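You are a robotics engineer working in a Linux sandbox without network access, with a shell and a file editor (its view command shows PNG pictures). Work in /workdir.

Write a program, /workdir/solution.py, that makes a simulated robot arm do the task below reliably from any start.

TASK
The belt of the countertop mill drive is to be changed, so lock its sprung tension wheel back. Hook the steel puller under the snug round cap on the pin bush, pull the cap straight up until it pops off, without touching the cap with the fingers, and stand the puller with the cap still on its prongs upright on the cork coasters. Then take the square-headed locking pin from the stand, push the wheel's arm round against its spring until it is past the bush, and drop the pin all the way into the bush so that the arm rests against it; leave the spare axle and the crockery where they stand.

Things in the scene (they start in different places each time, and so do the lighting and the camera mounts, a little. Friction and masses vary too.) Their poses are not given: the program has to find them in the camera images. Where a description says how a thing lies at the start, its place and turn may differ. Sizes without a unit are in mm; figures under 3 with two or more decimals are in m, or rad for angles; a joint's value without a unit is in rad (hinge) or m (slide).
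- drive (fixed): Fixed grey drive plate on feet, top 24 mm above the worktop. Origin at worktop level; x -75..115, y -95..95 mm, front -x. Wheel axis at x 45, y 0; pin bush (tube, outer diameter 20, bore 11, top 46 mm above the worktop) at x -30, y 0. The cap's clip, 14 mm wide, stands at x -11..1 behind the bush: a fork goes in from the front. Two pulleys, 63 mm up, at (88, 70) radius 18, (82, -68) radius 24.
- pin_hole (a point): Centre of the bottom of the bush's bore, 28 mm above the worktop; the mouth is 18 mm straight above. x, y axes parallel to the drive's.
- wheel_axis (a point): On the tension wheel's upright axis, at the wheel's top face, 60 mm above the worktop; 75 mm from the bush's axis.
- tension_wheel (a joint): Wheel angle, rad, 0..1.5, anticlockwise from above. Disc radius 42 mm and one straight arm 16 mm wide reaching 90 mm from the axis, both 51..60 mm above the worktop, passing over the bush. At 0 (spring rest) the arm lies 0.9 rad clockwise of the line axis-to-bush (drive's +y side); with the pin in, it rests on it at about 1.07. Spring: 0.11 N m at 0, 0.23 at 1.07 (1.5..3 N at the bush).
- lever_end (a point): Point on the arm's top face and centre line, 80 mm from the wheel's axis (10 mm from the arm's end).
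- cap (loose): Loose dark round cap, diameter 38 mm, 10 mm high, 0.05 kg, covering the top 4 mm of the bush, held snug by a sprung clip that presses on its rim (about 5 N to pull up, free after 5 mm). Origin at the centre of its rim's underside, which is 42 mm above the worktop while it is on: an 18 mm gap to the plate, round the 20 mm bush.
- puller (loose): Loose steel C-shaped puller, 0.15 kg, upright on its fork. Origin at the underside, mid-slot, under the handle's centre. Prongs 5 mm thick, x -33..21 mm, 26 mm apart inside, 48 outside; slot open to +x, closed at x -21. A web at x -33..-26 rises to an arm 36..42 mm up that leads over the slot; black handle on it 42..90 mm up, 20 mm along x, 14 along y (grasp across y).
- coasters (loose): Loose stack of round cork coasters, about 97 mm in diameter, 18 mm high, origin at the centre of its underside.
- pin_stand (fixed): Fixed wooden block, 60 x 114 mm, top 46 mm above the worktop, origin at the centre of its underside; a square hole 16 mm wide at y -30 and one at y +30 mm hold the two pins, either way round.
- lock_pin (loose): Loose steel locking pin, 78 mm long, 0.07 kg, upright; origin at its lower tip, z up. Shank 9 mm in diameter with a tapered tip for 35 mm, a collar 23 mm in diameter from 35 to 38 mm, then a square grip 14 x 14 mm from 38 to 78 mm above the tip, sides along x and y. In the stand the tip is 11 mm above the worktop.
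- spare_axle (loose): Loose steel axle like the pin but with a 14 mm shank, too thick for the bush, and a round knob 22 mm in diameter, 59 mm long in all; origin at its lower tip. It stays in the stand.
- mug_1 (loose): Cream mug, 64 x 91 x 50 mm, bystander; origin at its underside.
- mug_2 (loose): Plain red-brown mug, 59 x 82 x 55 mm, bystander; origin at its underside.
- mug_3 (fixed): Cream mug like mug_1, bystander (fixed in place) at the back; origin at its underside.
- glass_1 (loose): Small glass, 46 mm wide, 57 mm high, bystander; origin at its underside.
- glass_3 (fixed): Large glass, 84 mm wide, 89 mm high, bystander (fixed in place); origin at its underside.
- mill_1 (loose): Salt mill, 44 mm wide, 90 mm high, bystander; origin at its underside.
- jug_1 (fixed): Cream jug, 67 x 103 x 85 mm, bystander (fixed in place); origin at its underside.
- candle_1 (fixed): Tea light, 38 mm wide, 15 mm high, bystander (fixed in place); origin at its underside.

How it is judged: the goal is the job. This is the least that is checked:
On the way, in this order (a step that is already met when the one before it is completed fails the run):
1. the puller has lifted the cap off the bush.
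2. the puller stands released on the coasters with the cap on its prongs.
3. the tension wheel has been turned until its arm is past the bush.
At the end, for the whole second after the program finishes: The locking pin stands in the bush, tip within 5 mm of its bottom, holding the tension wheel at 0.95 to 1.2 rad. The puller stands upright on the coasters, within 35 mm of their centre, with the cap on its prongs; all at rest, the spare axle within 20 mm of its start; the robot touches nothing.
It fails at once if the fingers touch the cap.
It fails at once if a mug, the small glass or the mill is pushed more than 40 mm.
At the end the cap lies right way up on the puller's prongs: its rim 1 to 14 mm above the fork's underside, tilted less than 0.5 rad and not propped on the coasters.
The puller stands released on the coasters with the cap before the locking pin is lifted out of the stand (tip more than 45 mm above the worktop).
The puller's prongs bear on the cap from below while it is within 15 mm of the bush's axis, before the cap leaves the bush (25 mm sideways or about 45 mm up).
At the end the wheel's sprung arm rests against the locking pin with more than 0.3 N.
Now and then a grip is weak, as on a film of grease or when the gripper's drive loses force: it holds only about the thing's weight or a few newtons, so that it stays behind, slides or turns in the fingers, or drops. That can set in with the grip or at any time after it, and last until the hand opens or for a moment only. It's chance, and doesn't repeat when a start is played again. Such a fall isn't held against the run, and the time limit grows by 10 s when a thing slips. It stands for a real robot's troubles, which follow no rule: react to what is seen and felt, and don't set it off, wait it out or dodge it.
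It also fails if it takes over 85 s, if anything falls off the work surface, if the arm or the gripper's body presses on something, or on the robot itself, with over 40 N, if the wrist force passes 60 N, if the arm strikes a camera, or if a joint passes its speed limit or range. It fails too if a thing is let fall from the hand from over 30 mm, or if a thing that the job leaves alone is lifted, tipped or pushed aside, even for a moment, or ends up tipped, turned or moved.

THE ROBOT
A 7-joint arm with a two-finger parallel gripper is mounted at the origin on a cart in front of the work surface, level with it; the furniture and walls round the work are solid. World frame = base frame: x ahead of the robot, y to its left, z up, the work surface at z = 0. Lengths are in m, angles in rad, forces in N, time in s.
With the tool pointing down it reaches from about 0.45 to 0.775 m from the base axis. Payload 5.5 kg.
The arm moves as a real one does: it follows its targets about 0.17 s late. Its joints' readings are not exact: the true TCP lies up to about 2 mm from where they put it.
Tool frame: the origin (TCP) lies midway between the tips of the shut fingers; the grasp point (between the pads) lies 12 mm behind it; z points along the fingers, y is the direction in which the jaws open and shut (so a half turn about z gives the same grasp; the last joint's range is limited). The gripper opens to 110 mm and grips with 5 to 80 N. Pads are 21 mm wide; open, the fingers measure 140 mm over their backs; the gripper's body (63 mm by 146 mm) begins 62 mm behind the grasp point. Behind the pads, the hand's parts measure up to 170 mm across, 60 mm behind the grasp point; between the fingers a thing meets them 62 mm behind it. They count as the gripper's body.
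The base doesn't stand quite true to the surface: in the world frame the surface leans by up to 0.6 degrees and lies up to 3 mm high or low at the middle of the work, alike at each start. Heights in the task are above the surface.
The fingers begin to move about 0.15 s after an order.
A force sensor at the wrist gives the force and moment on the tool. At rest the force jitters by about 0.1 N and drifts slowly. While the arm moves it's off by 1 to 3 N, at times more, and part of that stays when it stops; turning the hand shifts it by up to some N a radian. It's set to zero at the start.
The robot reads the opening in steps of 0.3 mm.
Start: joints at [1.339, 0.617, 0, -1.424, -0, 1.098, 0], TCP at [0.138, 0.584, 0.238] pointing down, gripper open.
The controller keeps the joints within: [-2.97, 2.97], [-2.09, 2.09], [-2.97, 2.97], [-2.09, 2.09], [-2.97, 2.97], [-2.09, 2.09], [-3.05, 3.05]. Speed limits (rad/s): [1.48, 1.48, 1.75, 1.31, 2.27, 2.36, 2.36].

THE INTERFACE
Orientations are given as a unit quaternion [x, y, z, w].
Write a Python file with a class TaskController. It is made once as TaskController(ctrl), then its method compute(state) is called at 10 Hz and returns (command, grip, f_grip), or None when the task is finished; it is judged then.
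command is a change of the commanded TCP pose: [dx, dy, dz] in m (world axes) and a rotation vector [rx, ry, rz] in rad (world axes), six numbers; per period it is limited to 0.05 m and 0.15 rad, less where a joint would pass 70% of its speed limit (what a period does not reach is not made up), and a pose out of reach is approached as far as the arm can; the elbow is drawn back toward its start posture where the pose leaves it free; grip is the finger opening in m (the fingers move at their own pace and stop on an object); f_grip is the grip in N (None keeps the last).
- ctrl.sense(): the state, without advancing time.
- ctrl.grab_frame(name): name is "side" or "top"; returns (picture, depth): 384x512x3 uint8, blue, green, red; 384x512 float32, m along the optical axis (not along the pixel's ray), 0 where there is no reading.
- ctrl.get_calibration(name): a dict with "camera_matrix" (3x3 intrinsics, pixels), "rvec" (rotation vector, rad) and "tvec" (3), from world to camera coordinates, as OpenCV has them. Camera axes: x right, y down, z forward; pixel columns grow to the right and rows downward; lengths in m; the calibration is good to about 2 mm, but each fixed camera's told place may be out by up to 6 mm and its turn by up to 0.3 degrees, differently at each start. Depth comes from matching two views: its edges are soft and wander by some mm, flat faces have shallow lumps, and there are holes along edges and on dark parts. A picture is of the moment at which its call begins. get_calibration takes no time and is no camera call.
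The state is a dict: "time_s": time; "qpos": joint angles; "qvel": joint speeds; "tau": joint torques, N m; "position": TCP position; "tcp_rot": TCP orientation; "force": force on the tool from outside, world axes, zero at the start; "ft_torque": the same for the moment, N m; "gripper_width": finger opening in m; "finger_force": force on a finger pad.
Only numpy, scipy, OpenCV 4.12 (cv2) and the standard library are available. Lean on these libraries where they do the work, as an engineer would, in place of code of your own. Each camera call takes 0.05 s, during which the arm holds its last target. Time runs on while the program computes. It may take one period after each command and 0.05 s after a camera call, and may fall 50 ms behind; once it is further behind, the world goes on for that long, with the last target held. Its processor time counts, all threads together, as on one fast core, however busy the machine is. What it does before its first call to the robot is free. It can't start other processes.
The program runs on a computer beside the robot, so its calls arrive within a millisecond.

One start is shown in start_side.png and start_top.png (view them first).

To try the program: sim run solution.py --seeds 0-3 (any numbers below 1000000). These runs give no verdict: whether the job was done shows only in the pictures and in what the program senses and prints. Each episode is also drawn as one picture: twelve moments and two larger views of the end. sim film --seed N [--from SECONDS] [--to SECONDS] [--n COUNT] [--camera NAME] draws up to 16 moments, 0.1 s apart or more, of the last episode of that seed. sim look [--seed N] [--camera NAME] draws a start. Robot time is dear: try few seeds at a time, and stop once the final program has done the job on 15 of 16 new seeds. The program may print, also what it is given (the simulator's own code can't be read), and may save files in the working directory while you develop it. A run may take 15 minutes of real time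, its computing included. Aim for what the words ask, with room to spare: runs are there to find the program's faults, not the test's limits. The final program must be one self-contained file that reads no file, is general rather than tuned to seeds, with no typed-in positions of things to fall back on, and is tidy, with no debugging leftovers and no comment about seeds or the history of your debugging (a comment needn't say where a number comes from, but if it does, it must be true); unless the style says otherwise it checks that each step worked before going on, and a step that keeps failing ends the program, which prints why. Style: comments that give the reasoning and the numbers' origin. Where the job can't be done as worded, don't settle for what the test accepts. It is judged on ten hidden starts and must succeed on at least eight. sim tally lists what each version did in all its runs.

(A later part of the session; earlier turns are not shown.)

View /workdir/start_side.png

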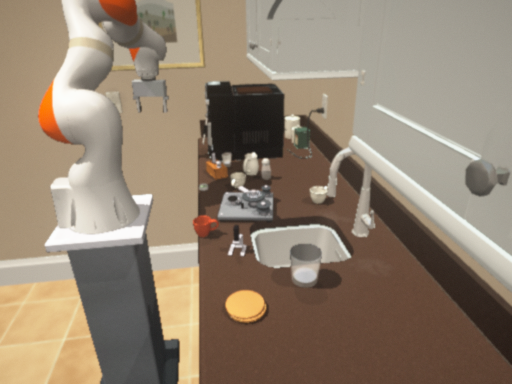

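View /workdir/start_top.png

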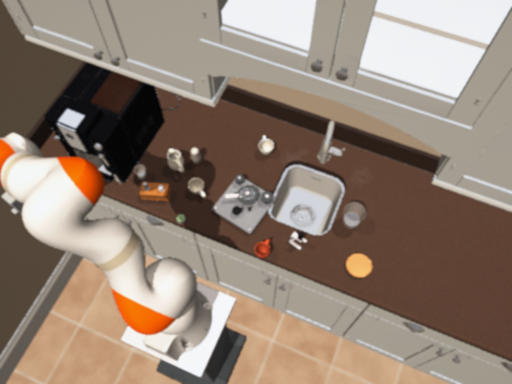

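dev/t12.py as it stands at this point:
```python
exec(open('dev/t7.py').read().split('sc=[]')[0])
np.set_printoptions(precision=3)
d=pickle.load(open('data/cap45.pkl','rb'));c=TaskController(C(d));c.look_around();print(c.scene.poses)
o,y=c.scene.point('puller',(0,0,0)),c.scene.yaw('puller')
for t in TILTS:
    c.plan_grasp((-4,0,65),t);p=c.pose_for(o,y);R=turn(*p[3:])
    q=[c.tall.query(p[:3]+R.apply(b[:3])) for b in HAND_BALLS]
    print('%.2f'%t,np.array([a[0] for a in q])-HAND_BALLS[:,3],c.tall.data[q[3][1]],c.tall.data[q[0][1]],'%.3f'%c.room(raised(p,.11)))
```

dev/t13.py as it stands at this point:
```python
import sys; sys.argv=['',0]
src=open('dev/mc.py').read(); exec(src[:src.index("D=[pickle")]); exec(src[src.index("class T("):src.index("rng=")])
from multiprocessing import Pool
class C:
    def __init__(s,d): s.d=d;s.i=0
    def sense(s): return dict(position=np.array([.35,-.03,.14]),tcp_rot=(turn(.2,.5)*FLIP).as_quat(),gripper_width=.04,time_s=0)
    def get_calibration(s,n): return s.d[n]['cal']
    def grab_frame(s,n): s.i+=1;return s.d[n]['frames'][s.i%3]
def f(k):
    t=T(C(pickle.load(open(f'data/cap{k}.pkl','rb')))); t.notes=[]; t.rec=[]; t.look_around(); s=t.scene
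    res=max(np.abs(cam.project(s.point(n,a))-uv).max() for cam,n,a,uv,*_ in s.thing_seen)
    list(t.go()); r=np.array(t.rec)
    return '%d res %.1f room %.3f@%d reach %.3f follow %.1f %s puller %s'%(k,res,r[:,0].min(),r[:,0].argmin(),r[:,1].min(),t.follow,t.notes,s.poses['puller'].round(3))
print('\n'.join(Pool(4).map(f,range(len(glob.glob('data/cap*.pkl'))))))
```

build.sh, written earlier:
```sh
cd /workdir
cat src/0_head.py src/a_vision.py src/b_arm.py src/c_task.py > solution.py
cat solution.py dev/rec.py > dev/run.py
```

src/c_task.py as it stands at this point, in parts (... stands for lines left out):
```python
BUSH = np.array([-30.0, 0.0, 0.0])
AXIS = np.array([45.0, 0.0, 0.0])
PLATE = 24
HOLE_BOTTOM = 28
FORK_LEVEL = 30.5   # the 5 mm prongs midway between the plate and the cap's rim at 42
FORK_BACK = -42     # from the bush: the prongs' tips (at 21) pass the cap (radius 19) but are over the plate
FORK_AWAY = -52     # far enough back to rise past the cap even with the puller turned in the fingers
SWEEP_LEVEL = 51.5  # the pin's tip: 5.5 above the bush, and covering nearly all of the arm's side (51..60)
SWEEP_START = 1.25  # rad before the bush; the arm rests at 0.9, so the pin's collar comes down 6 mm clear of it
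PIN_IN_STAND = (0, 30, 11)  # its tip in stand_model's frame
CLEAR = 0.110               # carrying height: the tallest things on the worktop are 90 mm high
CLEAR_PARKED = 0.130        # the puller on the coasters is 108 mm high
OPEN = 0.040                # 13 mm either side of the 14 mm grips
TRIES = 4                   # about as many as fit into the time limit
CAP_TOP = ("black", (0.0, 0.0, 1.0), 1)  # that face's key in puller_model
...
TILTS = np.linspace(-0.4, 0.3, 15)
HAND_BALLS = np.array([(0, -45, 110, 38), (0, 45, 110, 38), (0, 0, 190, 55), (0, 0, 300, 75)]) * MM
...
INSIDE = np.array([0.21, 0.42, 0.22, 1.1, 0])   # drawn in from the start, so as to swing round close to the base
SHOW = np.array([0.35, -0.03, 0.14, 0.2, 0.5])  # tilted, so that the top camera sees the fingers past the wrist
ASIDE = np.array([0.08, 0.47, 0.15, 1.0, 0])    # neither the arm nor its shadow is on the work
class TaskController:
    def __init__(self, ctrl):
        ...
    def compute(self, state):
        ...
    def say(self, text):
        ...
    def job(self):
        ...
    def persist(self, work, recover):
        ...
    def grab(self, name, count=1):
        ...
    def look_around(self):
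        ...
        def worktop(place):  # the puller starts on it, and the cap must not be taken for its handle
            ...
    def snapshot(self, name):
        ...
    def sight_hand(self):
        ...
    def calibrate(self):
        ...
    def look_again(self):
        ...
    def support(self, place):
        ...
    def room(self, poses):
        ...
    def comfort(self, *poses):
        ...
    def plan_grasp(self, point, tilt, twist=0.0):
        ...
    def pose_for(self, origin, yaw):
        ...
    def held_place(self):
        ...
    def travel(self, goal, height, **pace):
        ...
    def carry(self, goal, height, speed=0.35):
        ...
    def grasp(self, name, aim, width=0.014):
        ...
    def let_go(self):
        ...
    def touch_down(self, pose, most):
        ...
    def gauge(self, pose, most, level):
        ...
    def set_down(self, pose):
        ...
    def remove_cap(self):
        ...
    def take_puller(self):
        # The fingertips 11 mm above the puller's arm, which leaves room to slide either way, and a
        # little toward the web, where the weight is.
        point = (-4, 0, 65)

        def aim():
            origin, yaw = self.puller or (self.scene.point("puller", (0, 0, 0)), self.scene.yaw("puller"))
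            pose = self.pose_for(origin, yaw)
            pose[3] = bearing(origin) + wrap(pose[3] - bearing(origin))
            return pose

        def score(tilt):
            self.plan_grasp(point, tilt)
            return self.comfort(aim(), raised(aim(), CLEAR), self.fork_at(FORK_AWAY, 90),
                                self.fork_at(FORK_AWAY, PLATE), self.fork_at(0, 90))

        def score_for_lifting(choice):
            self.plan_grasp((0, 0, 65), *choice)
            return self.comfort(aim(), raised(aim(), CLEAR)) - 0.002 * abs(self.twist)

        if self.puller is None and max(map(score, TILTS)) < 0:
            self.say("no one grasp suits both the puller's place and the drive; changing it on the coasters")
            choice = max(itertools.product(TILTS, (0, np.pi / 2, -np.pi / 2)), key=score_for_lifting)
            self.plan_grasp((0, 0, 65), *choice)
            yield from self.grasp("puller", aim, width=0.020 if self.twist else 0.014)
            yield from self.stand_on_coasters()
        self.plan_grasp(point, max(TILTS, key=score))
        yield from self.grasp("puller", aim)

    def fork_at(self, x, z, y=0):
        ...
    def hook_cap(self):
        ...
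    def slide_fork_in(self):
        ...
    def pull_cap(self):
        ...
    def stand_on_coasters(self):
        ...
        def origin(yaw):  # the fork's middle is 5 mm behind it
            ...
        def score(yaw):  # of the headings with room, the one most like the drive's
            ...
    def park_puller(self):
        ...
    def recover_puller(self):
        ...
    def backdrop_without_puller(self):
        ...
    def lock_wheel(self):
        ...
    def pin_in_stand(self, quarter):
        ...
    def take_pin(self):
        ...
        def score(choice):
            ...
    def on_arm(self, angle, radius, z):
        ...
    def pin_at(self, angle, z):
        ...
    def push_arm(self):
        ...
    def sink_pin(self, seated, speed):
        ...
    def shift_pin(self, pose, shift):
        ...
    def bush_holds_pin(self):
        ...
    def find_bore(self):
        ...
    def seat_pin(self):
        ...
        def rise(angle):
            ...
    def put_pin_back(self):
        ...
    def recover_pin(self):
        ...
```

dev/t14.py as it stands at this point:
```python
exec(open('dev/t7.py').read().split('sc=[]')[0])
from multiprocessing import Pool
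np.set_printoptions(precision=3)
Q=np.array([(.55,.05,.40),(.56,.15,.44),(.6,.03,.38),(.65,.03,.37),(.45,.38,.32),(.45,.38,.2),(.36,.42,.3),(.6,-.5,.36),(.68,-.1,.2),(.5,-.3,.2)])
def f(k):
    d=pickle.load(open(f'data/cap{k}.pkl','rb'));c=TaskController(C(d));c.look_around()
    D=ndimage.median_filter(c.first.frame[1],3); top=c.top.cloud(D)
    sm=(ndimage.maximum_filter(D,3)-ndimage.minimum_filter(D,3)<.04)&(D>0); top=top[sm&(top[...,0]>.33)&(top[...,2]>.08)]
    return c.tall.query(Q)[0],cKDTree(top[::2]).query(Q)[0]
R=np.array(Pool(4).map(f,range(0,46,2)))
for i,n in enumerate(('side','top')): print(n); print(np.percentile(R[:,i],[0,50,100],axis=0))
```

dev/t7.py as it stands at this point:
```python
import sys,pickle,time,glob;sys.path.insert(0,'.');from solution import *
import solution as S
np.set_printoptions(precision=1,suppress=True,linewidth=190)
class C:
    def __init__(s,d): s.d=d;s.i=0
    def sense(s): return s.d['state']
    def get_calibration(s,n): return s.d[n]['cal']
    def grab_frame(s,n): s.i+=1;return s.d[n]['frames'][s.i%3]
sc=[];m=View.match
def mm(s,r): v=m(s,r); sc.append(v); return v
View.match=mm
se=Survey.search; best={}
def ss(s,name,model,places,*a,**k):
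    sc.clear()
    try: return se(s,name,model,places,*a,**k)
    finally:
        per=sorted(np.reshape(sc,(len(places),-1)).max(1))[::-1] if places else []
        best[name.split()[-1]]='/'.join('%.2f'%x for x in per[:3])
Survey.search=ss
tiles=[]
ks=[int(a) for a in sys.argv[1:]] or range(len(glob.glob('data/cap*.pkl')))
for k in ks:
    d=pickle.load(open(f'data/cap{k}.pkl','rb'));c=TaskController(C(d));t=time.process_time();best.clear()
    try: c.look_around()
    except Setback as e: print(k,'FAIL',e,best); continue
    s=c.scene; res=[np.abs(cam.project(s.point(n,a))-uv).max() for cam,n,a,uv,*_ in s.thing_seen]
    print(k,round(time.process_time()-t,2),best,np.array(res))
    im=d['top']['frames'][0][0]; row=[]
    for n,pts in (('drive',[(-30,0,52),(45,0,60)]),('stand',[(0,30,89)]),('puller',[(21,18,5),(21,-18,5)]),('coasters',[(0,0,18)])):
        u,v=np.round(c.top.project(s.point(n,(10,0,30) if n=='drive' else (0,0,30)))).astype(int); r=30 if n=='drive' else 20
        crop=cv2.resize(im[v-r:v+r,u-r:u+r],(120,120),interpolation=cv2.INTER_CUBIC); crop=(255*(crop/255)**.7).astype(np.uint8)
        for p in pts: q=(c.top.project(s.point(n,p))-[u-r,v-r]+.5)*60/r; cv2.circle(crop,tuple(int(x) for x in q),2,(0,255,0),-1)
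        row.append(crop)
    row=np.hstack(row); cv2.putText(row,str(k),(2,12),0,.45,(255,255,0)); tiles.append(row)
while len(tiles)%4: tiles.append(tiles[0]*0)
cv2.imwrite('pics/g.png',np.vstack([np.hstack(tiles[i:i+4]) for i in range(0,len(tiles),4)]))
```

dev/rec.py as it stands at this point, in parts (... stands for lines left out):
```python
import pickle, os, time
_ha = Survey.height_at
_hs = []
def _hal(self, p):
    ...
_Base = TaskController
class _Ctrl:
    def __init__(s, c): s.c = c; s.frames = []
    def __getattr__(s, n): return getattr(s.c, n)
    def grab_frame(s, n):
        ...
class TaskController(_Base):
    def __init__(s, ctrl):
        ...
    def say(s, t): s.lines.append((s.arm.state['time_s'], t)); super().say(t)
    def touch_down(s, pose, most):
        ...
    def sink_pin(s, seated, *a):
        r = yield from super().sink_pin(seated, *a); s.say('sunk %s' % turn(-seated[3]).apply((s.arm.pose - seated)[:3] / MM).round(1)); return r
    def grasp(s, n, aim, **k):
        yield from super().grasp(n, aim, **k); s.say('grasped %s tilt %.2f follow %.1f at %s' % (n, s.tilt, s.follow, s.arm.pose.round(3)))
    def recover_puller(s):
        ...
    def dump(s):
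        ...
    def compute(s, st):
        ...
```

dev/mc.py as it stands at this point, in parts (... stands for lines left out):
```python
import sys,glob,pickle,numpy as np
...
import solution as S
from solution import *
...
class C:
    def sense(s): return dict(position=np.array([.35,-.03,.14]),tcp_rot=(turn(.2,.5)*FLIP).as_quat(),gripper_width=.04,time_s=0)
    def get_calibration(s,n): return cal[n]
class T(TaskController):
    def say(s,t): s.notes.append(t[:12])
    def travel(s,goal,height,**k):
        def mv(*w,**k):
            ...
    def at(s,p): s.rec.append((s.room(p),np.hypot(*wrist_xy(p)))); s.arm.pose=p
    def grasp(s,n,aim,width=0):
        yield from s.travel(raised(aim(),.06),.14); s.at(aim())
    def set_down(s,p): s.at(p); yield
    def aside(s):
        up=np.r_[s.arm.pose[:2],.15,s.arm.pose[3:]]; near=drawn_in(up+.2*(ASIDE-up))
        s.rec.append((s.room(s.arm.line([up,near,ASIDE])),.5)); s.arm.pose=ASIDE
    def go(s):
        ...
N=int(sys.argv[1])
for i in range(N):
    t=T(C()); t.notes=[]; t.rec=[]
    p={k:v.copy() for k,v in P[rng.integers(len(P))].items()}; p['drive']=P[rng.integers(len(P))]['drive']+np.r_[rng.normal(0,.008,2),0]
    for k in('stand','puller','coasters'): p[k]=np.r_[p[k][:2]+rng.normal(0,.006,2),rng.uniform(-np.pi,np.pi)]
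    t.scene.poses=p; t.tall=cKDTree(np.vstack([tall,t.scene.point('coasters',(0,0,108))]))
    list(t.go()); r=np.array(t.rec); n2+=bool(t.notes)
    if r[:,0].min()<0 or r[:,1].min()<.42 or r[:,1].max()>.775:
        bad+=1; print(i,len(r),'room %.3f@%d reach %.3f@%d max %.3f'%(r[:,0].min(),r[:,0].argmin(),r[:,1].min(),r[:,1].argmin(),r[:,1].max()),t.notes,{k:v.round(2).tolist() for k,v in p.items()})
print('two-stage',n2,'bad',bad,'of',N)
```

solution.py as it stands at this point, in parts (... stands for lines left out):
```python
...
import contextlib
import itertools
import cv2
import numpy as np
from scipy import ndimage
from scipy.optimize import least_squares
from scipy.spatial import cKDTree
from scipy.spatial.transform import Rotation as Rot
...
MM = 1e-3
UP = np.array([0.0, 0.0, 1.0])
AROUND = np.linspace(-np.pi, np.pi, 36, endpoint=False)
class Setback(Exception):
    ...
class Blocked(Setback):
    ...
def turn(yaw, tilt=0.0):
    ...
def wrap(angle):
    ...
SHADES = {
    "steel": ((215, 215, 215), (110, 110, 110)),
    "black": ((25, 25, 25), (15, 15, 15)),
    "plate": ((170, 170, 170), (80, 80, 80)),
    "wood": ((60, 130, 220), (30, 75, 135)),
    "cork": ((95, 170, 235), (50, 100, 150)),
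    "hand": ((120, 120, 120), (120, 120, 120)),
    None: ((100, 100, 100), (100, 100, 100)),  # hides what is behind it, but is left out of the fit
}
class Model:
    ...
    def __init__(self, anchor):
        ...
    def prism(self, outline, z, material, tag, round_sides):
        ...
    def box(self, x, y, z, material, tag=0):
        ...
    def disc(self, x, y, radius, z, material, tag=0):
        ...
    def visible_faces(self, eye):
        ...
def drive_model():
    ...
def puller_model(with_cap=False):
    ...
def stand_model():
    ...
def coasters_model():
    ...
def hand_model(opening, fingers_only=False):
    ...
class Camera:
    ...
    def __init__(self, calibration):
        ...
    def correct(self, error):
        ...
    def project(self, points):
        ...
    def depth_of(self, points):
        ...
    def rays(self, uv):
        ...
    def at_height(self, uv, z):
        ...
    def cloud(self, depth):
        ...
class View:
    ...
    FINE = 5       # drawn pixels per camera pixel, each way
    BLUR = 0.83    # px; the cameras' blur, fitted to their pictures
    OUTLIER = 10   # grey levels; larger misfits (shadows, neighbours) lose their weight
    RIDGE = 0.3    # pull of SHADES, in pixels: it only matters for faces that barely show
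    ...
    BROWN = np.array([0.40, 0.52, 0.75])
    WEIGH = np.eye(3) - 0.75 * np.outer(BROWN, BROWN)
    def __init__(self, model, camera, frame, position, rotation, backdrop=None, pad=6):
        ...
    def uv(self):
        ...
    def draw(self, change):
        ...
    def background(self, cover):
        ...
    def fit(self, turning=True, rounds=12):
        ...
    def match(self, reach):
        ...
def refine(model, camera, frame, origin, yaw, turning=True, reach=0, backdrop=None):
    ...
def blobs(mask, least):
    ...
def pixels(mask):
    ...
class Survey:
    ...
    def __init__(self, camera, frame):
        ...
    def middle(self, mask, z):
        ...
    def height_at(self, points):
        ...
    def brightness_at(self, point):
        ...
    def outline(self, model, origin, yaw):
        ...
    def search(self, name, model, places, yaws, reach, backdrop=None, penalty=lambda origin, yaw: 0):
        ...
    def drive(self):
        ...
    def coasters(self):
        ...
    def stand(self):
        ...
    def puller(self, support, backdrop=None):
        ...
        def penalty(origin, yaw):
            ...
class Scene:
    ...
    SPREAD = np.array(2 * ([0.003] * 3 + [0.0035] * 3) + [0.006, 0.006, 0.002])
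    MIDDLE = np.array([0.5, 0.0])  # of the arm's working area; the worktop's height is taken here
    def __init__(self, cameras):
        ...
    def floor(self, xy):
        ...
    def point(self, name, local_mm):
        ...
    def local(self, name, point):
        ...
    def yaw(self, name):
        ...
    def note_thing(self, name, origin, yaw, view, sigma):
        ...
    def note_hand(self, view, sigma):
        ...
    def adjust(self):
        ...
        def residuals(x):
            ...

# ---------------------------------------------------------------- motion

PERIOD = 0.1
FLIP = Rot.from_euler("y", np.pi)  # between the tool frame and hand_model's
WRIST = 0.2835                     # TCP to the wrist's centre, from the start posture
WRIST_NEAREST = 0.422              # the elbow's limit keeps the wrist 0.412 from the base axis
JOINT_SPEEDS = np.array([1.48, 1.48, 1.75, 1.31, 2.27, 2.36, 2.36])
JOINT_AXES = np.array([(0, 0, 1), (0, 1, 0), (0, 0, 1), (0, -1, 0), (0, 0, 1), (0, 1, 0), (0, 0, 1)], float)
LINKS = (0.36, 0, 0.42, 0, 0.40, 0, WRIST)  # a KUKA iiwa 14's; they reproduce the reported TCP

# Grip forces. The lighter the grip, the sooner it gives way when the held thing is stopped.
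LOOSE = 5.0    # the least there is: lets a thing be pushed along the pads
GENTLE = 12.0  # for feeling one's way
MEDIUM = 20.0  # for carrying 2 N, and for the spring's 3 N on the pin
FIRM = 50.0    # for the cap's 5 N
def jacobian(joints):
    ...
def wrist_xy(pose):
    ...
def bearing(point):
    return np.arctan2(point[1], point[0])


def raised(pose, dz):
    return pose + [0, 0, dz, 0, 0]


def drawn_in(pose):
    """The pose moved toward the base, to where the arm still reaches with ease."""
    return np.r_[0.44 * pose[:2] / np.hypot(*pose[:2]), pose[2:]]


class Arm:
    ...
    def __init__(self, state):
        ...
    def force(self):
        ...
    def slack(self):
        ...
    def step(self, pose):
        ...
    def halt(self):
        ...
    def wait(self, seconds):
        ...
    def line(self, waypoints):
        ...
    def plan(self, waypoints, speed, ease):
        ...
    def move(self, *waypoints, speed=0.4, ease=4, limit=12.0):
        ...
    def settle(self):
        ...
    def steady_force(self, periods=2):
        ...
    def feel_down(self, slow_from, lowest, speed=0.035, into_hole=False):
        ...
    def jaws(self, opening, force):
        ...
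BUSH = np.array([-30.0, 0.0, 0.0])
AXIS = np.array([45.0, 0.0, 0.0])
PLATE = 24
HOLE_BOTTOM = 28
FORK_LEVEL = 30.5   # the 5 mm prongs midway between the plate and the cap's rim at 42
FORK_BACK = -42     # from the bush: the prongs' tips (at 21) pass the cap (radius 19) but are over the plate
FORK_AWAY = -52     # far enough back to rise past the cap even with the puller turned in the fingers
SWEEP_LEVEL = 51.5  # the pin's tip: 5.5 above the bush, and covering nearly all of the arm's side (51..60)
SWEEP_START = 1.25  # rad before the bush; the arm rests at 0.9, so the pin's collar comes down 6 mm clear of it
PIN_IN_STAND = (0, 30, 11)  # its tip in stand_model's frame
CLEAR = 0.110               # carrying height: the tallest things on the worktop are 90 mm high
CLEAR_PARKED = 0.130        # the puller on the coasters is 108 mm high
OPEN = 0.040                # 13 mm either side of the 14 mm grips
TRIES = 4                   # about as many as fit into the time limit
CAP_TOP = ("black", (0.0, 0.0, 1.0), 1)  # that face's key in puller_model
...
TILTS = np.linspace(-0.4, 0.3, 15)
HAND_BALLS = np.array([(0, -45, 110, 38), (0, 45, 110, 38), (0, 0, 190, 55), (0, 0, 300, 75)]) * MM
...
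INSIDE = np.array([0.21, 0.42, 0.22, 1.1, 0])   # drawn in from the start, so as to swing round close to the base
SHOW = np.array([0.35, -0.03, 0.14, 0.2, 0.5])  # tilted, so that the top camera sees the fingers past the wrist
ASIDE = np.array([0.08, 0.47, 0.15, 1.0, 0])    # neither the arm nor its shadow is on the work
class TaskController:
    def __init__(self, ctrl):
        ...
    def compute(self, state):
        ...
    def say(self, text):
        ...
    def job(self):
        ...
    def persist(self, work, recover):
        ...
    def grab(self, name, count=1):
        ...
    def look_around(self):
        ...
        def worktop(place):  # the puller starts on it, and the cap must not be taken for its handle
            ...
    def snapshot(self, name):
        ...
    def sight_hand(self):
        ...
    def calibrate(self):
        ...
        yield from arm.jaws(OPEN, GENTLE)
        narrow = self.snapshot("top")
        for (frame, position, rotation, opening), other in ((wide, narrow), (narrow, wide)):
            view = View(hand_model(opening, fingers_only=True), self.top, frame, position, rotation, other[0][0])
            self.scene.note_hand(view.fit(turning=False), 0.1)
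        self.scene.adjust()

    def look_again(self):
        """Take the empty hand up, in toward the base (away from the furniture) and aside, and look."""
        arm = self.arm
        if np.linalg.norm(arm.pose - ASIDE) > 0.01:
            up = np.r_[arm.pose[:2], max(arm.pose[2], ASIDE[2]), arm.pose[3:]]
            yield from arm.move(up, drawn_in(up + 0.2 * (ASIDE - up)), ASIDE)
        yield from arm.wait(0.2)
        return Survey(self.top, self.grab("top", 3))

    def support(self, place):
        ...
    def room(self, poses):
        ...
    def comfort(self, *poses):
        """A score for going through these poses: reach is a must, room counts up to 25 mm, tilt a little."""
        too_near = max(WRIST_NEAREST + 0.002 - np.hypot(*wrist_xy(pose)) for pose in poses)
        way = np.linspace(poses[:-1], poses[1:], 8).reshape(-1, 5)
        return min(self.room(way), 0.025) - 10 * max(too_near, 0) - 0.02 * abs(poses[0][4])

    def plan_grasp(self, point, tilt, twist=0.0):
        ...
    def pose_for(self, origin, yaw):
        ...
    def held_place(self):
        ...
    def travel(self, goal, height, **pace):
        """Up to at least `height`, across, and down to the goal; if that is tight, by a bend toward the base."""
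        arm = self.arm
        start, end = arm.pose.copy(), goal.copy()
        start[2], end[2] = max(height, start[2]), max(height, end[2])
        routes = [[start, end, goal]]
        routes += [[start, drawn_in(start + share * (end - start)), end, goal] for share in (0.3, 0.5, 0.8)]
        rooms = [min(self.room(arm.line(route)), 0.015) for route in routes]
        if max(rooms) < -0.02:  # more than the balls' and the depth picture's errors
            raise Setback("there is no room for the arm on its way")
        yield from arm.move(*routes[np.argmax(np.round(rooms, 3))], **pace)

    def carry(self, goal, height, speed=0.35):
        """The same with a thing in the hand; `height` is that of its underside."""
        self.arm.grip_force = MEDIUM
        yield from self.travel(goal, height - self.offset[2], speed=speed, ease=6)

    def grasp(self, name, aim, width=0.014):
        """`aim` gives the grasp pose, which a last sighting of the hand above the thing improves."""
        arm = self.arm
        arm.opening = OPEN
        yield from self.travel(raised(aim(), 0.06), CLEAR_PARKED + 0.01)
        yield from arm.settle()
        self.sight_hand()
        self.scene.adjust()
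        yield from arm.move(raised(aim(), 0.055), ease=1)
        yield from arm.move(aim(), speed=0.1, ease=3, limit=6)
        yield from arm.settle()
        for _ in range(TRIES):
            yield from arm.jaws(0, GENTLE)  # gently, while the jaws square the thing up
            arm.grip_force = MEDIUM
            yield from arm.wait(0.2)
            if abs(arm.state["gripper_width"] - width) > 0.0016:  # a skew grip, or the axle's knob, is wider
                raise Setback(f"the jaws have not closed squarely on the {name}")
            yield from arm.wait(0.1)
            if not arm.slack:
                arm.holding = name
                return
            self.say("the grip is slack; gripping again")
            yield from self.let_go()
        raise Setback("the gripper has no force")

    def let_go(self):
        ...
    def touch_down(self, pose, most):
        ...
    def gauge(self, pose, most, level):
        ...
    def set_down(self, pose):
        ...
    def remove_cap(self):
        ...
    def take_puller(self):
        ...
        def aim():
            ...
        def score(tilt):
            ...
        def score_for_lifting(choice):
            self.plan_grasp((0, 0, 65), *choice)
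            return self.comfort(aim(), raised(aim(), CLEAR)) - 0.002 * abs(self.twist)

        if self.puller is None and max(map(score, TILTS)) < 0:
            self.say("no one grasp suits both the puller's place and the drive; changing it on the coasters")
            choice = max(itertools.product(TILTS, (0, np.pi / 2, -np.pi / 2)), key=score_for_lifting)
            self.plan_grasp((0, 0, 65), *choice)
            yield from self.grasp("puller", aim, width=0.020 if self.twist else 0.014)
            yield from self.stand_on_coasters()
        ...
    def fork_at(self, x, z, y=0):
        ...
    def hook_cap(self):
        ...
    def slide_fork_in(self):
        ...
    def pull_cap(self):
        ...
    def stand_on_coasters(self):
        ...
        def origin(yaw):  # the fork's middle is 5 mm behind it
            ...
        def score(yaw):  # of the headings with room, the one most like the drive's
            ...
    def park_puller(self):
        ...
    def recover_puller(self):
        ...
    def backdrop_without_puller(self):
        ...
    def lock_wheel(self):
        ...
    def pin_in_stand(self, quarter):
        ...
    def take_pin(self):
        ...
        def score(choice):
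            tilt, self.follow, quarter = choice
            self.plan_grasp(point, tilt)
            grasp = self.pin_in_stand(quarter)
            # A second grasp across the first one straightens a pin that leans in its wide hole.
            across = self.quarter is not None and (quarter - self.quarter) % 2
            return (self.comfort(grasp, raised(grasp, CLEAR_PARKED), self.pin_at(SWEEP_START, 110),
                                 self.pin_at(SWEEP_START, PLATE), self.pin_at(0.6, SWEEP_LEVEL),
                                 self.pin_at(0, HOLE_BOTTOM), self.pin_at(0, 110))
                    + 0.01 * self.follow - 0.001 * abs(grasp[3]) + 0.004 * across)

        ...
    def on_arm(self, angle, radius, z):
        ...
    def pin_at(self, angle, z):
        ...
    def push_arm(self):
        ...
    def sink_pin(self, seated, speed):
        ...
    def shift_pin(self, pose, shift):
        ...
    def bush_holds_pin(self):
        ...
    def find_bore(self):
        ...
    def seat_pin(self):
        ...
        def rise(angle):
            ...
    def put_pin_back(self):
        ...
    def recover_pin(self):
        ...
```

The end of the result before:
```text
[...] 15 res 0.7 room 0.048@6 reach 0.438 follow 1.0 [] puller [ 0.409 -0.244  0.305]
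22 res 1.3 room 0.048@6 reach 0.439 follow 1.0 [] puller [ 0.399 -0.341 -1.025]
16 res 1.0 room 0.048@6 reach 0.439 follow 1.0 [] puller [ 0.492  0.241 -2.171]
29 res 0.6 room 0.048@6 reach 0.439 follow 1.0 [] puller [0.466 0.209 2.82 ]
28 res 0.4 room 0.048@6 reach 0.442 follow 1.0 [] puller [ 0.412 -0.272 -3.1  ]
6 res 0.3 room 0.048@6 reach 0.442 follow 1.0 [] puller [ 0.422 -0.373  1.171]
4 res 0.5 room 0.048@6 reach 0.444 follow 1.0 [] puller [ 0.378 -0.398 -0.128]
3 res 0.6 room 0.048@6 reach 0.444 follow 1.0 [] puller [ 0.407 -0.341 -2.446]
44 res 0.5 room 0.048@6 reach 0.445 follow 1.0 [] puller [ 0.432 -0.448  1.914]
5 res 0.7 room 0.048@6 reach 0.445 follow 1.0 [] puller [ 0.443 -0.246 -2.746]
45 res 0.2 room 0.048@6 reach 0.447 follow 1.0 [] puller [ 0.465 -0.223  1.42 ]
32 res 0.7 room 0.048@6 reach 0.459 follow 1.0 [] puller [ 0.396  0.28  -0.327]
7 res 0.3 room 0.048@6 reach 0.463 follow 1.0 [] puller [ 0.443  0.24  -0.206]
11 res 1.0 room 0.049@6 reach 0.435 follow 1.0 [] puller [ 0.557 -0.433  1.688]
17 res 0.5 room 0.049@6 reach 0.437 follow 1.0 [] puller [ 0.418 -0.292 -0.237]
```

```bash
cd /workdir
python3 - <<'EOF'
p='src/c_task.py'; s=open(p).read()
s=s.replace('''        if self.puller is None and max(map(score, TILTS)) < 0:
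''','''        awkward = max(map(score, TILTS)) < 0
        if awkward and self.support(aim()[:3]) < self.scene.floor(aim()) + 0.01:  # and still on the worktop
''')
open(p,'w').write(s)
EOF
sh dev/build.sh; sim run dev/run.py --seeds 312,318,326 | cut -c1-220 | grep -v -e printed
```

```text
seed 312: ran (53.72 s, 1.77 s of it while the program computed)
  peaks (forces smoothed over 0.04 s; joint_speed as a share of its limit): {'wrist_N': 22.73, 'joint_speed': 0.61}
      9.3 s  grasped puller tilt 0.10 follow 0.0 at [ 0.401 -0.416  0.052  1.658  0.1  ]
     14.9 s  down 1.3
     18.9 s  the cap took 5.2 N to pull
     25.5 s  down -0.8
     30.4 s  the puller stands on the coasters with the cap
     35.8 s  grasped pin tilt 0.10 follow 1.0 at [ 0.446  0.386  0.058 -1.258  0.1  ]
     41.5 s  down -1.7
     45.1 s  the wheel's arm is past the bush and presses with 3.8 N
     48.6 s  sunk [-0.   0.1 -0.5]
     52.2 s  the pin is at the bottom of the bush and holds the wheel
     52.2 s  done
    id 27299 heights [53, 41, 29, 58] peakF 24 {'drive': [0.489, -0.03, -0.288], 'stand': [0.455, 0.356, 0.312], 'puller': [0.4, -0.411, 1.658], 'coasters': [0.51, -0.508, 0.0]}
seed 318: stopped at 9.17 s: the force at the wrist passed 60 N (9.17 s, 1.82 s of it while the program computed)
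  peaks (forces smoothed over 0.04 s; joint_speed as a share of its limit): {'wrist_N': 63.45, 'joint_speed': 0.56}
      5.3 s  no one grasp suits both the puller's place and the drive; changing it on the coasters
      8.3 s  trying again: something is in the hand's way
      9.1 s  trying again: something is in the hand's way
seed 326: ran (52.08 s, 1.43 s of it while the program computed)
  peaks (forces smoothed over 0.04 s; joint_speed as a share of its limit): {'wrist_N': 22.87, 'joint_speed': 0.6}
      9.4 s  grasped puller tilt -0.00 follow 0.0 at [ 0.431 -0.253  0.055 -2.211 -0.   ]
     15.5 s  down -0.5
     19.4 s  the cap took 5.7 N to pull
     25.1 s  down -0.1
     29.2 s  the puller stands on the coasters with the cap
     33.4 s  grasped pin tilt -0.20 follow 1.0 at [ 0.449  0.378  0.061  0.815 -0.2  ]
     39.0 s  down -0.1
     42.5 s  the wheel's arm is past the bush and presses with 2.2 N
     46.4 s  sunk [ 0.5  0.4 -2.1]
     50.6 s  the pin is at the bottom of the bush and holds the wheel
     50.6 s  done
    id 25020 heights [54, 35, 26, 56] peakF 24 {'drive': [0.513, -0.051, 0.253], 'stand': [0.47, 0.355, 0.815], 'puller': [0.428, -0.256, -2.211], 'coasters': [0.472, -0.4, 0.0]}
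seed 312 drawn, picture: /workdir/pics/film_116_312.png
seed 318 drawn, picture: /workdir/pics/film_116_318.png
seed 326 drawn, picture: /workdir/pics/film_116_326.png
3 run
```

```bash
cd /workdir; sim film --seed 318 --from 7.2 --to 9.1 --n 4 --camera side;  sim film --seed 318 --from 7.2 --to 9.1 --n 4 --camera top; cat > dev/t12.py <<'EOF'
exec(open('dev/t7.py').read().split('sc=[]')[0])
np.set_printoptions(precision=3)
d=pickle.load(open('data/cap33.pkl','rb'));c=TaskController(C(d));c.look_around();print(c.scene.poses)
o,y=c.scene.point('puller',(0,0,0)),c.scene.yaw('puller')
for tw in (0,-np.pi/2):
  for t in TILTS[::2]:
    c.plan_grasp((0,0,65),t,tw);p=c.pose_for(o,y);R=turn(*p[3:])
    q=[c.tall.query(p[:3]+R.apply(b[:3])) for b in HAND_BALLS]
    print('%.2f %.2f'%(tw,t),np.array([a[0] for a in q])-HAND_BALLS[:,3],'%.3f'%c.comfort(p,raised(p,.11)))
EOF
python3 dev/t12.py; ls -t pics/part*|head -2
```

```text
picture: /workdir/pics/part_7_318.png
picture: /workdir/pics/part_8_318.png
{'drive': array([ 0.556,  0.019, -0.236]), 'stand': array([ 0.435, -0.397, -3.085]), 'puller': array([0.39 , 0.417, 2.458]), 'coasters': array([ 0.435, -0.539,  0.   ])}
0.00 -0.40 [-0.011  0.056  0.022  0.03 ] -0.023
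0.00 -0.30 [-0.017  0.054  0.014  0.018] -0.026
0.00 -0.20 [-0.021  0.047  0.004  0.004] -0.029
0.00 -0.10 [-0.024  0.042 -0.005 -0.008] -0.032
0.00 -0.00 [-0.028  0.037 -0.011 -0.016] -0.037
0.00 0.10 [-0.032  0.033 -0.013 -0.018] -0.039
0.00 0.20 [-0.034  0.03  -0.01  -0.009] -0.041
0.00 0.30 [-0.033  0.029 -0.006  0.006] -0.040
-1.57 -0.40 [0.057 0.021 0.058 0.081] 0.013
-1.57 -0.30 [0.055 0.012 0.041 0.056] 0.006
-1.57 -0.20 [0.047 0.003 0.024 0.031] -0.001
-1.57 -0.10 [ 0.038 -0.006  0.006  0.007] -0.008
-1.57 -0.00 [ 0.03  -0.015 -0.011 -0.016] -0.016
-1.57 0.10 [ 0.021 -0.023 -0.027 -0.036] -0.038
-1.57 0.20 [ 0.014 -0.029 -0.044 -0.049] -0.053
-1.57 0.30 [ 0.006 -0.031 -0.049 -0.055] -0.061
pics/part_8_318.png
pics/part_7_318.png
```

View /workdir/pics/part_7_318.png

View /workdir/pics/part_8_318.png

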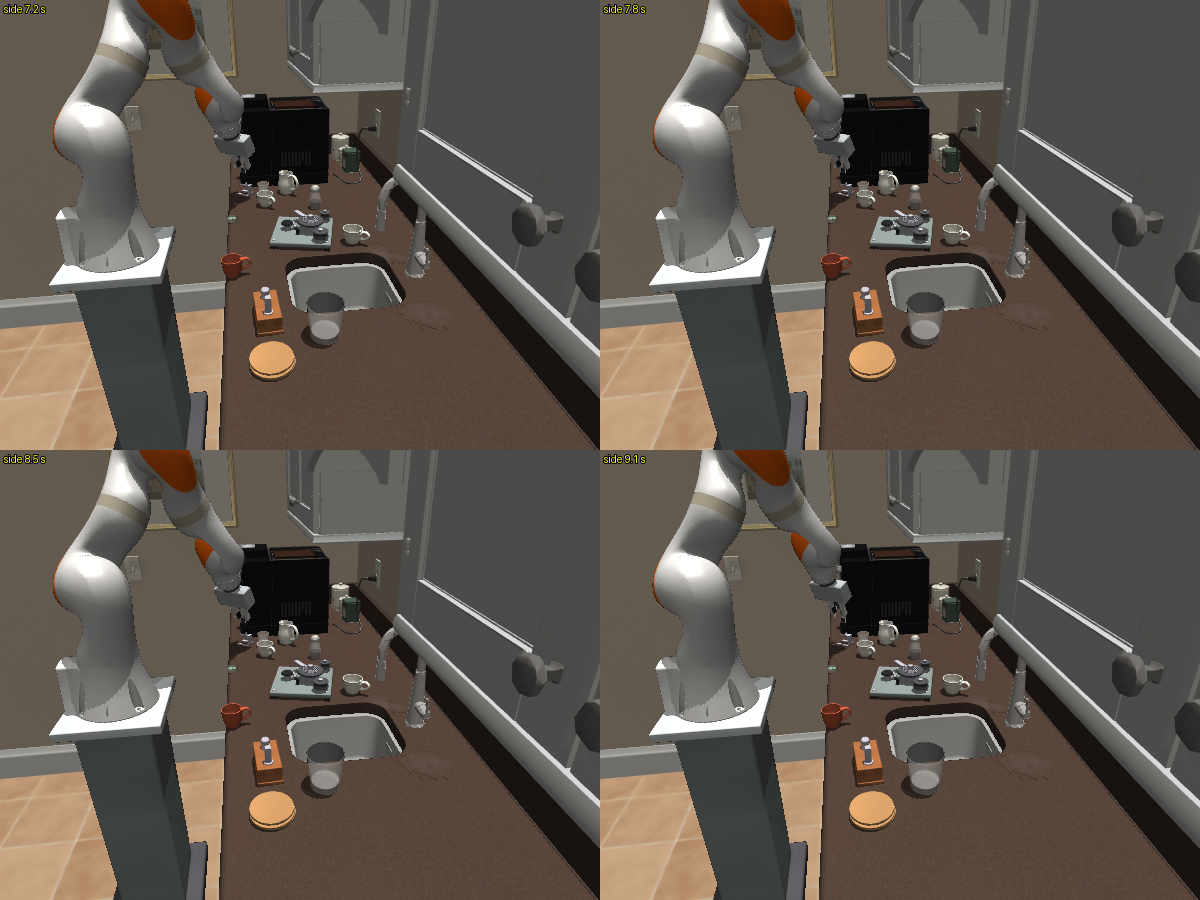

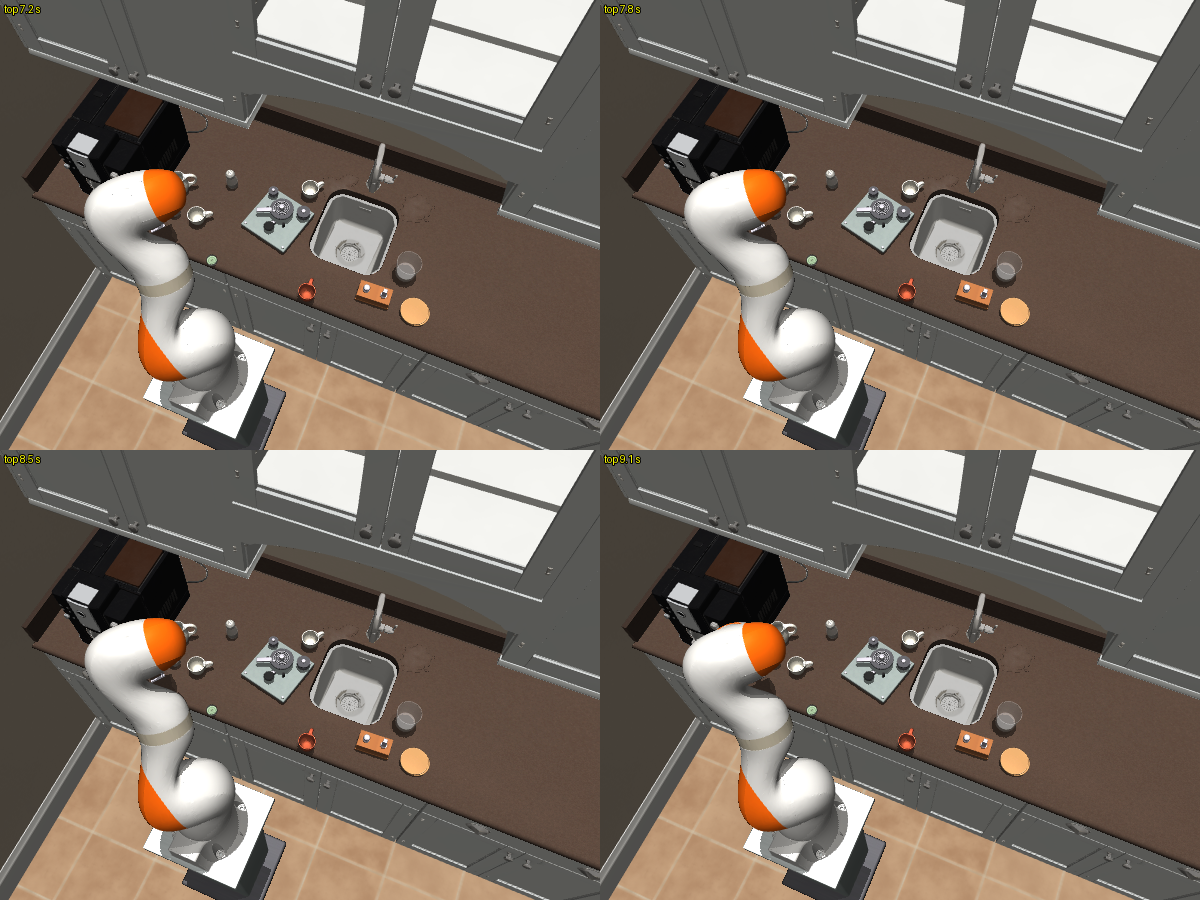

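```bash
cd /workdir; cat > dev/t14.py <<'EOF'
exec(open('dev/t7.py').read().split('sc=[]')[0])
from multiprocessing import Pool
np.set_printoptions(precision=3)
def f(k):
    d=pickle.load(open(f'data/cap{k}.pkl','rb'));c=TaskController(C(d));c.look_around()
    D=d['side']['frames'][0][1]; S=c.side.cloud(D)[D>0]; T=c.top.cloud(c.first.frame[1])[c.first.frame[1]>0]
    im=np.zeros((600,1800,3),np.uint8)
    for P,col in((S,(0,255,0)),(T,(0,0,255)),(c.tall.data,(255,255,255))):
        P=P[(P[:,0]>.3)&(P[:,0]<.5)&(P[:,1]>.35)&(P[:,1]<.55)&(P[:,2]>.03)&(P[:,2]<.23)]
        for p in P:
            q=((p-[.3,.35,.03])*3000).astype(int)
            cv2.circle(im,(q[0],600-q[1]),2,col,-1); cv2.circle(im,(600+q[0],600-q[2]),2,col,-1); cv2.circle(im,(1200+q[1],600-q[2]),2,col,-1)
    im[:,::150]=80; im[::150]=80
    a=cv2.resize(d['side']['frames'][0][0][90:190,170:270],(600,600),interpolation=cv2.INTER_CUBIC); a=(255*(a/255)**.5).astype(np.uint8)
    return np.hstack([im,a])
cv2.imwrite('pics/g.png',cv2.resize(np.vstack(Pool(2).map(f,[33,16])),None,fx=.75,fy=.75,interpolation=cv2.INTER_AREA))
EOF
python3 dev/t14.py
```

View /workdir/pics/g.png

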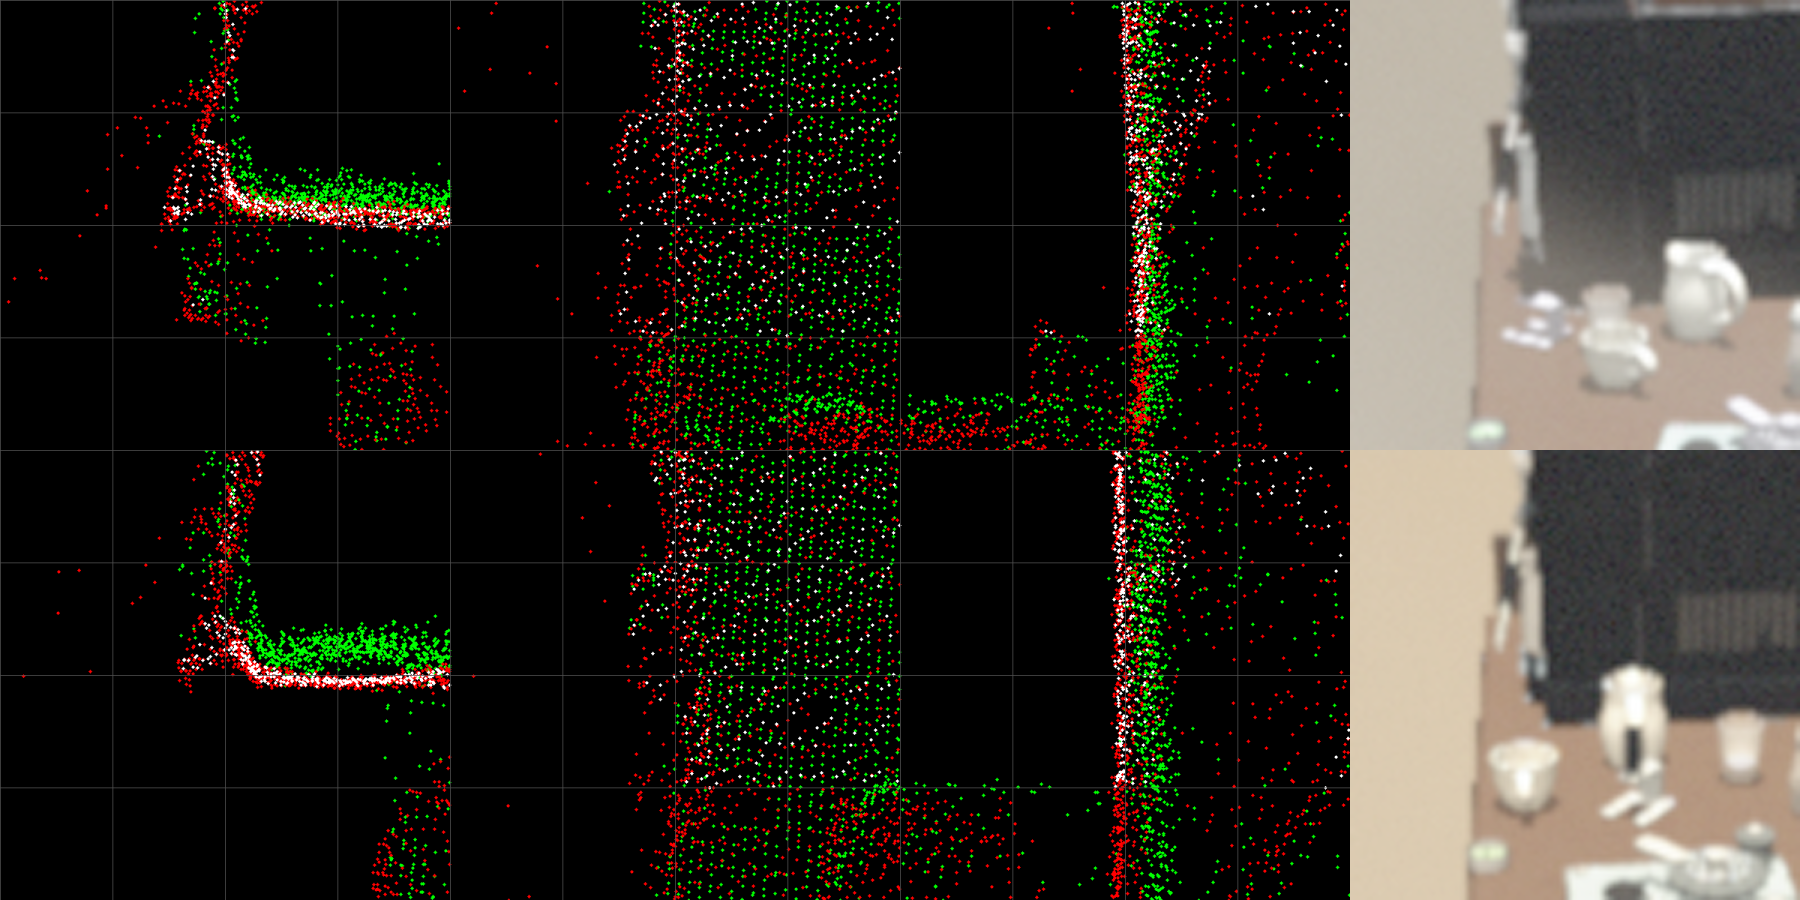

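```bash
cd /workdir
python3 - <<'EOF'
p='src/b_arm.py'; s=open(p).read()
s=s.replace('''def drawn_in(pose):''','''def withdrawn(pose, dz):
    """Raised along the fingers, which sweeps the least space."""
    return pose + np.r_[turn(*pose[3:]).apply(UP) * dz / np.cos(pose[4]), 0, 0]


def drawn_in(pose):''')
open(p,'w').write(s)
p='src/c_task.py'; s=open(p).read()
s=s.replace("up = np.r_[arm.pose[:2], max(arm.pose[2], ASIDE[2]), arm.pose[3:]]","up = withdrawn(arm.pose, max(ASIDE[2] - arm.pose[2], 0))")
s=s.replace("self.travel(raised(aim(), 0.06), CLEAR_PARKED + 0.01)","self.travel(withdrawn(aim(), 0.06), CLEAR_PARKED + 0.01)").replace("arm.move(raised(aim(), 0.055), ease=1)","arm.move(withdrawn(aim(), 0.055), ease=1)")
s=s.replace('''    def grasp(self, name, aim, width=0.014):
        """`aim` gives the grasp pose, which a last sighting of the hand above the thing improves."""
        arm = self.arm
        arm.opening = OPEN
''','''    def grasp(self, name, aim, width=0.014, opening=OPEN):
        """`aim` gives the grasp pose, which a last sighting of the hand above the thing improves."""
        arm = self.arm
        arm.opening = opening
''')
s=s.replace('''            self.say("the grip is slack; gripping again")
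            yield from self.let_go()
''','''            self.say("the grip is slack; gripping again")
            yield from arm.jaws(opening, GENTLE)
''')
s=s.replace('''            yield from self.grasp("puller", aim, width=0.020 if self.twist else 0.014)
''','''            width = 0.020 if self.twist else 0.014
            yield from self.grasp("puller", aim, width, width + 0.012)  # room is short here
''')
open(p,'w').write(s)
p='dev/rec.py'; s=open(p).read()
s=s.replace("def grasp(s, n, aim, **k):","def grasp(s, n, aim, *k):").replace("super().grasp(n, aim, **k);","super().grasp(n, aim, *k);")
open(p,'w').write(s)
p='dev/mc.py'; s=open(p).read()
s=s.replace("def grasp(s,n,aim,width=0):","def grasp(s,n,aim,*a):").replace("s.travel(raised(aim(),.06)","s.travel(withdrawn(aim(),.06)").replace("up=np.r_[s.arm.pose[:2],.15,s.arm.pose[3:]]","up=withdrawn(s.arm.pose,.15-s.arm.pose[2])")
open(p,'w').write(s)
EOF
sh dev/build.sh; python3 -m pyflakes solution.py; python3 dev/t13.py | sort -k5 | cut -c1-120 | head -5;  sim run dev/run.py --seeds 318 | cut -c1-220 | grep -v -e printed
```

```text
34 res 0.3 room 0.001@14 reach 0.454 follow 1.0 [] puller [ 0.38  -0.27   0.887]
18 res 0.5 room 0.010@14 reach 0.468 follow 1.0 [] puller [ 0.453 -0.285 -0.696]
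8 res 0.6 room 0.012@14 reach 0.494 follow 1.0 [] puller [ 0.393  0.304 -0.214]
25 res 0.3 room 0.015@14 reach 0.496 follow 1.0 [] puller [ 0.487  0.286 -1.235]
36 res 0.9 room 0.018@8 reach 0.439 follow 1.0 [] puller [ 0.444 -0.524  2.086]
seed 318: ran (68.36 s, 2.36 s of it while the program computed)
  peaks (forces smoothed over 0.04 s; joint_speed as a share of its limit): {'wrist_N': 22.66, 'joint_speed': 0.61}
      5.4 s  no one grasp suits both the puller's place and the drive; changing it on the coasters
      9.6 s  grasped puller tilt -0.40 follow 0.0 at [ 0.397  0.417  0.057  0.896 -0.4  ]
     17.8 s  down -0.8
     22.4 s  grasped puller tilt -0.00 follow 0.0 at [ 0.439 -0.542  0.071 -0.2   -0.   ]
     27.8 s  down 2.4
     31.7 s  the cap took 5.8 N to pull
     38.8 s  down -1.7
     43.6 s  the puller stands on the coasters with the cap
     50.1 s  grasped pin tilt 0.20 follow 1.0 at [ 0.437 -0.43   0.056  0.057  0.2  ]
     55.5 s  down 1.7
     59.1 s  the wheel's arm is past the bush and presses with 2.4 N
     62.8 s  sunk [ 1.6 -0.4 -0.6]
     66.9 s  the pin is at the bottom of the bush and holds the wheel
     66.9 s  done
    id 28221 heights [43, 41, 23, 50] peakF 23 {'drive': [0.559, 0.016, -0.236], 'stand': [0.438, -0.4, -3.084], 'puller': [0.394, 0.414, 2.467], 'coasters': [0.438, -0.542, 0.0]}
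seed 318 drawn, picture: /workdir/pics/film_117_318.png
1 run
```

```bash
cd /workdir
python3 - <<'EOF'
p='src/c_task.py'; s=open(p).read()
s=s.replace("grasp = self.pin_in_stand(quarter)\n","grasp, seated = self.pin_in_stand(quarter), self.pin_at(0, HOLE_BOTTOM)\n")
s=s.replace("self.pin_at(0, HOLE_BOTTOM), self.pin_at(0, 110))","seated, withdrawn(seated, 0.09))")
open(p,'w').write(s)
EOF
sh dev/build.sh; python3 -m pyflakes solution.py; awk 'length>120{print FILENAME": "FNR}' solution.py; python3 dev/t13.py | sort -k5 | cut -c1-120 | head -5; python3 dev/mc.py 400 | tail -n +6 | cut -c1-220
```

```text
34 res 0.3 room 0.001@14 reach 0.454 follow 1.0 [] puller [ 0.38  -0.27   0.887]
30 res 0.3 room 0.007@14 reach 0.454 follow 1.0 [] puller [ 0.383 -0.288 -2.987]
18 res 0.5 room 0.010@14 reach 0.468 follow 1.0 [] puller [ 0.453 -0.285 -0.696]
8 res 0.6 room 0.012@14 reach 0.494 follow 1.0 [] puller [ 0.393  0.304 -0.214]
25 res 0.3 room 0.015@14 reach 0.496 follow 1.0 [] puller [ 0.487  0.286 -1.235]
33 15 room 0.027@10 reach 0.479@5 max 0.810 [] {'drive': [0.57, 0.01, -0.24], 'stand': [0.53, -0.48, -2.05], 'puller': [0.45, 0.23, 1.36], 'coasters': [0.38, -0.29, 3.04]}
82 15 room 0.025@10 reach 0.409@8 max 0.609 [] {'drive': [0.57, 0.03, -0.24], 'stand': [0.4, 0.33, 2.2], 'puller': [0.38, -0.3, -2.83], 'coasters': [0.43, -0.44, -2.88]}
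99 15 room -0.001@14 reach 0.475@5 max 0.679 [] {'drive': [0.59, 0.03, -0.17], 'stand': [0.4, -0.37, 2.37], 'puller': [0.44, -0.52, -2.94], 'coasters': [0.39, 0.27, -0.96]}
170 15 room 0.029@10 reach 0.420@8 max 0.668 [] {'drive': [0.62, -0.01, 0.22], 'stand': [0.45, 0.22, -0.02], 'puller': [0.5, -0.43, 2.34], 'coasters': [0.39, -0.32, -0.99]}
171 19 room -0.000@18 reach 0.481@0 max 0.770 ['no one grasp'] {'drive': [0.62, -0.0, 0.22], 'stand': [0.44, -0.4, 2.93], 'puller': [0.4, 0.42, -0.43], 'coasters': [0.44, -0.54, -0.99]}
175 15 room -0.001@14 reach 0.419@8 max 0.675 [] {'drive': [0.63, -0.01, 0.22], 'stand': [0.45, 0.2, 1.44], 'puller': [0.5, -0.42, -0.1], 'coasters': [0.38, -0.32, -0.41]}
288 15 room -0.001@14 reach 0.482@5 max 0.719 [] {'drive': [0.63, -0.0, 0.22], 'stand': [0.45, -0.41, 1.68], 'puller': [0.46, -0.55, 1.11], 'coasters': [0.38, 0.29, -0.6]}
303 15 room 0.029@10 reach 0.409@8 max 0.701 [] {'drive': [0.59, 0.02, 0.12], 'stand': [0.46, 0.22, -3.14], 'puller': [0.42, -0.38, 0.6], 'coasters': [0.43, -0.56, 0.7]}
369 15 room 0.025@10 reach 0.416@8 max 0.664 [] {'drive': [0.61, -0.0, 0.22], 'stand': [0.41, 0.29, 1.45], 'puller': [0.48, -0.46, 0.85], 'coasters': [0.41, -0.37, 1.25]}
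two-stage 6 bad 9 of 400
```

```bash
cd /workdir
python3 - <<'EOF'
p='src/c_task.py'; s=open(p).read()
old=s[s.index("    def look_again("):s.index("        return Survey(self.top, self.grab")]
s=s.replace(old,'''    def look_again(self):
        yield from self.travel(ASIDE, ASIDE[2])
        yield from self.arm.wait(0.2)
''')
s=s.replace('''        start, end = arm.pose.copy(), goal.copy()
        start[2], end[2] = max(height, start[2]), max(height, end[2])
''','''        start = (raised if arm.holding else withdrawn)(arm.pose, max(height - arm.pose[2], 0))
        end = raised(goal, max(height - goal[2], 0))
''').replace("for share in (0.3, 0.5, 0.8)]","for share in (0.3, 0.5, 0.8, 0)]")
s=s.replace('''        too_near = max(WRIST_NEAREST + 0.002 - np.hypot(*wrist_xy(pose)) for pose in poses)
''','''        reach = np.array([np.hypot(*wrist_xy(pose)) for pose in poses])
        beyond = max(WRIST_NEAREST + 0.002 - reach.min(), reach.max() - WRIST_FARTHEST, 0)
''').replace("- 10 * max(too_near, 0) -","- 10 * beyond -")
open(p,'w').write(s)
p='src/b_arm.py'; s=open(p).read()
s=s.replace('''JOINT_SPEEDS =''','''WRIST_FARTHEST = 0.775             # the reach that the task gives
JOINT_SPEEDS =''')
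open(p,'w').write(s)
p='dev/mc.py'; s=open(p).read()
a=s.index("    def aside(s"); b=s.index("    def go(s")
s=s[:a]+"    def aside(s): s.arm.holding=None; list(s.travel(ASIDE,.15))\n"+s[b:]
s=s.replace("s.at(aim())","s.at(aim()); s.arm.holding=n").replace("s.at(p); yield","s.at(p); s.arm.holding=None; yield").replace("<.42 or r[:,1].max()>.775","<.405 or r[:,1].max()>.79").replace("r[:,0].min()<0 ","r[:,0].min()<0.004 ")
open(p,'w').write(s)
EOF
sh dev/build.sh; python3 -m pyflakes solution.py; awk 'length>120{print FILENAME": "FNR}' solution.py; (python3 dev/mc.py 500 | tail -n +6 | cut -c1-220) & python3 dev/t13.py | sort -k5 | cut -c1-120 | head -5; wait
```

```text
36 res 0.9 room 0.018@8 reach 0.439 follow 1.0 [] puller [ 0.444 -0.524  2.086]
27 res 0.5 room 0.018@8 reach 0.443 follow 1.0 [] puller [ 0.402 -0.412  1.658]
26 res 0.4 room 0.019@14 reach 0.477 follow 1.0 [] puller [ 0.407 -0.48   2.881]
24 res 0.4 room 0.020@10 reach 0.450 follow 0.5 [] puller [ 0.437 -0.399  1.04 ]
13 res 1.0 room 0.020@14 reach 0.477 follow 1.0 [] puller [ 0.503 -0.489  1.285]
two-stage 9 bad 0 of 500
```

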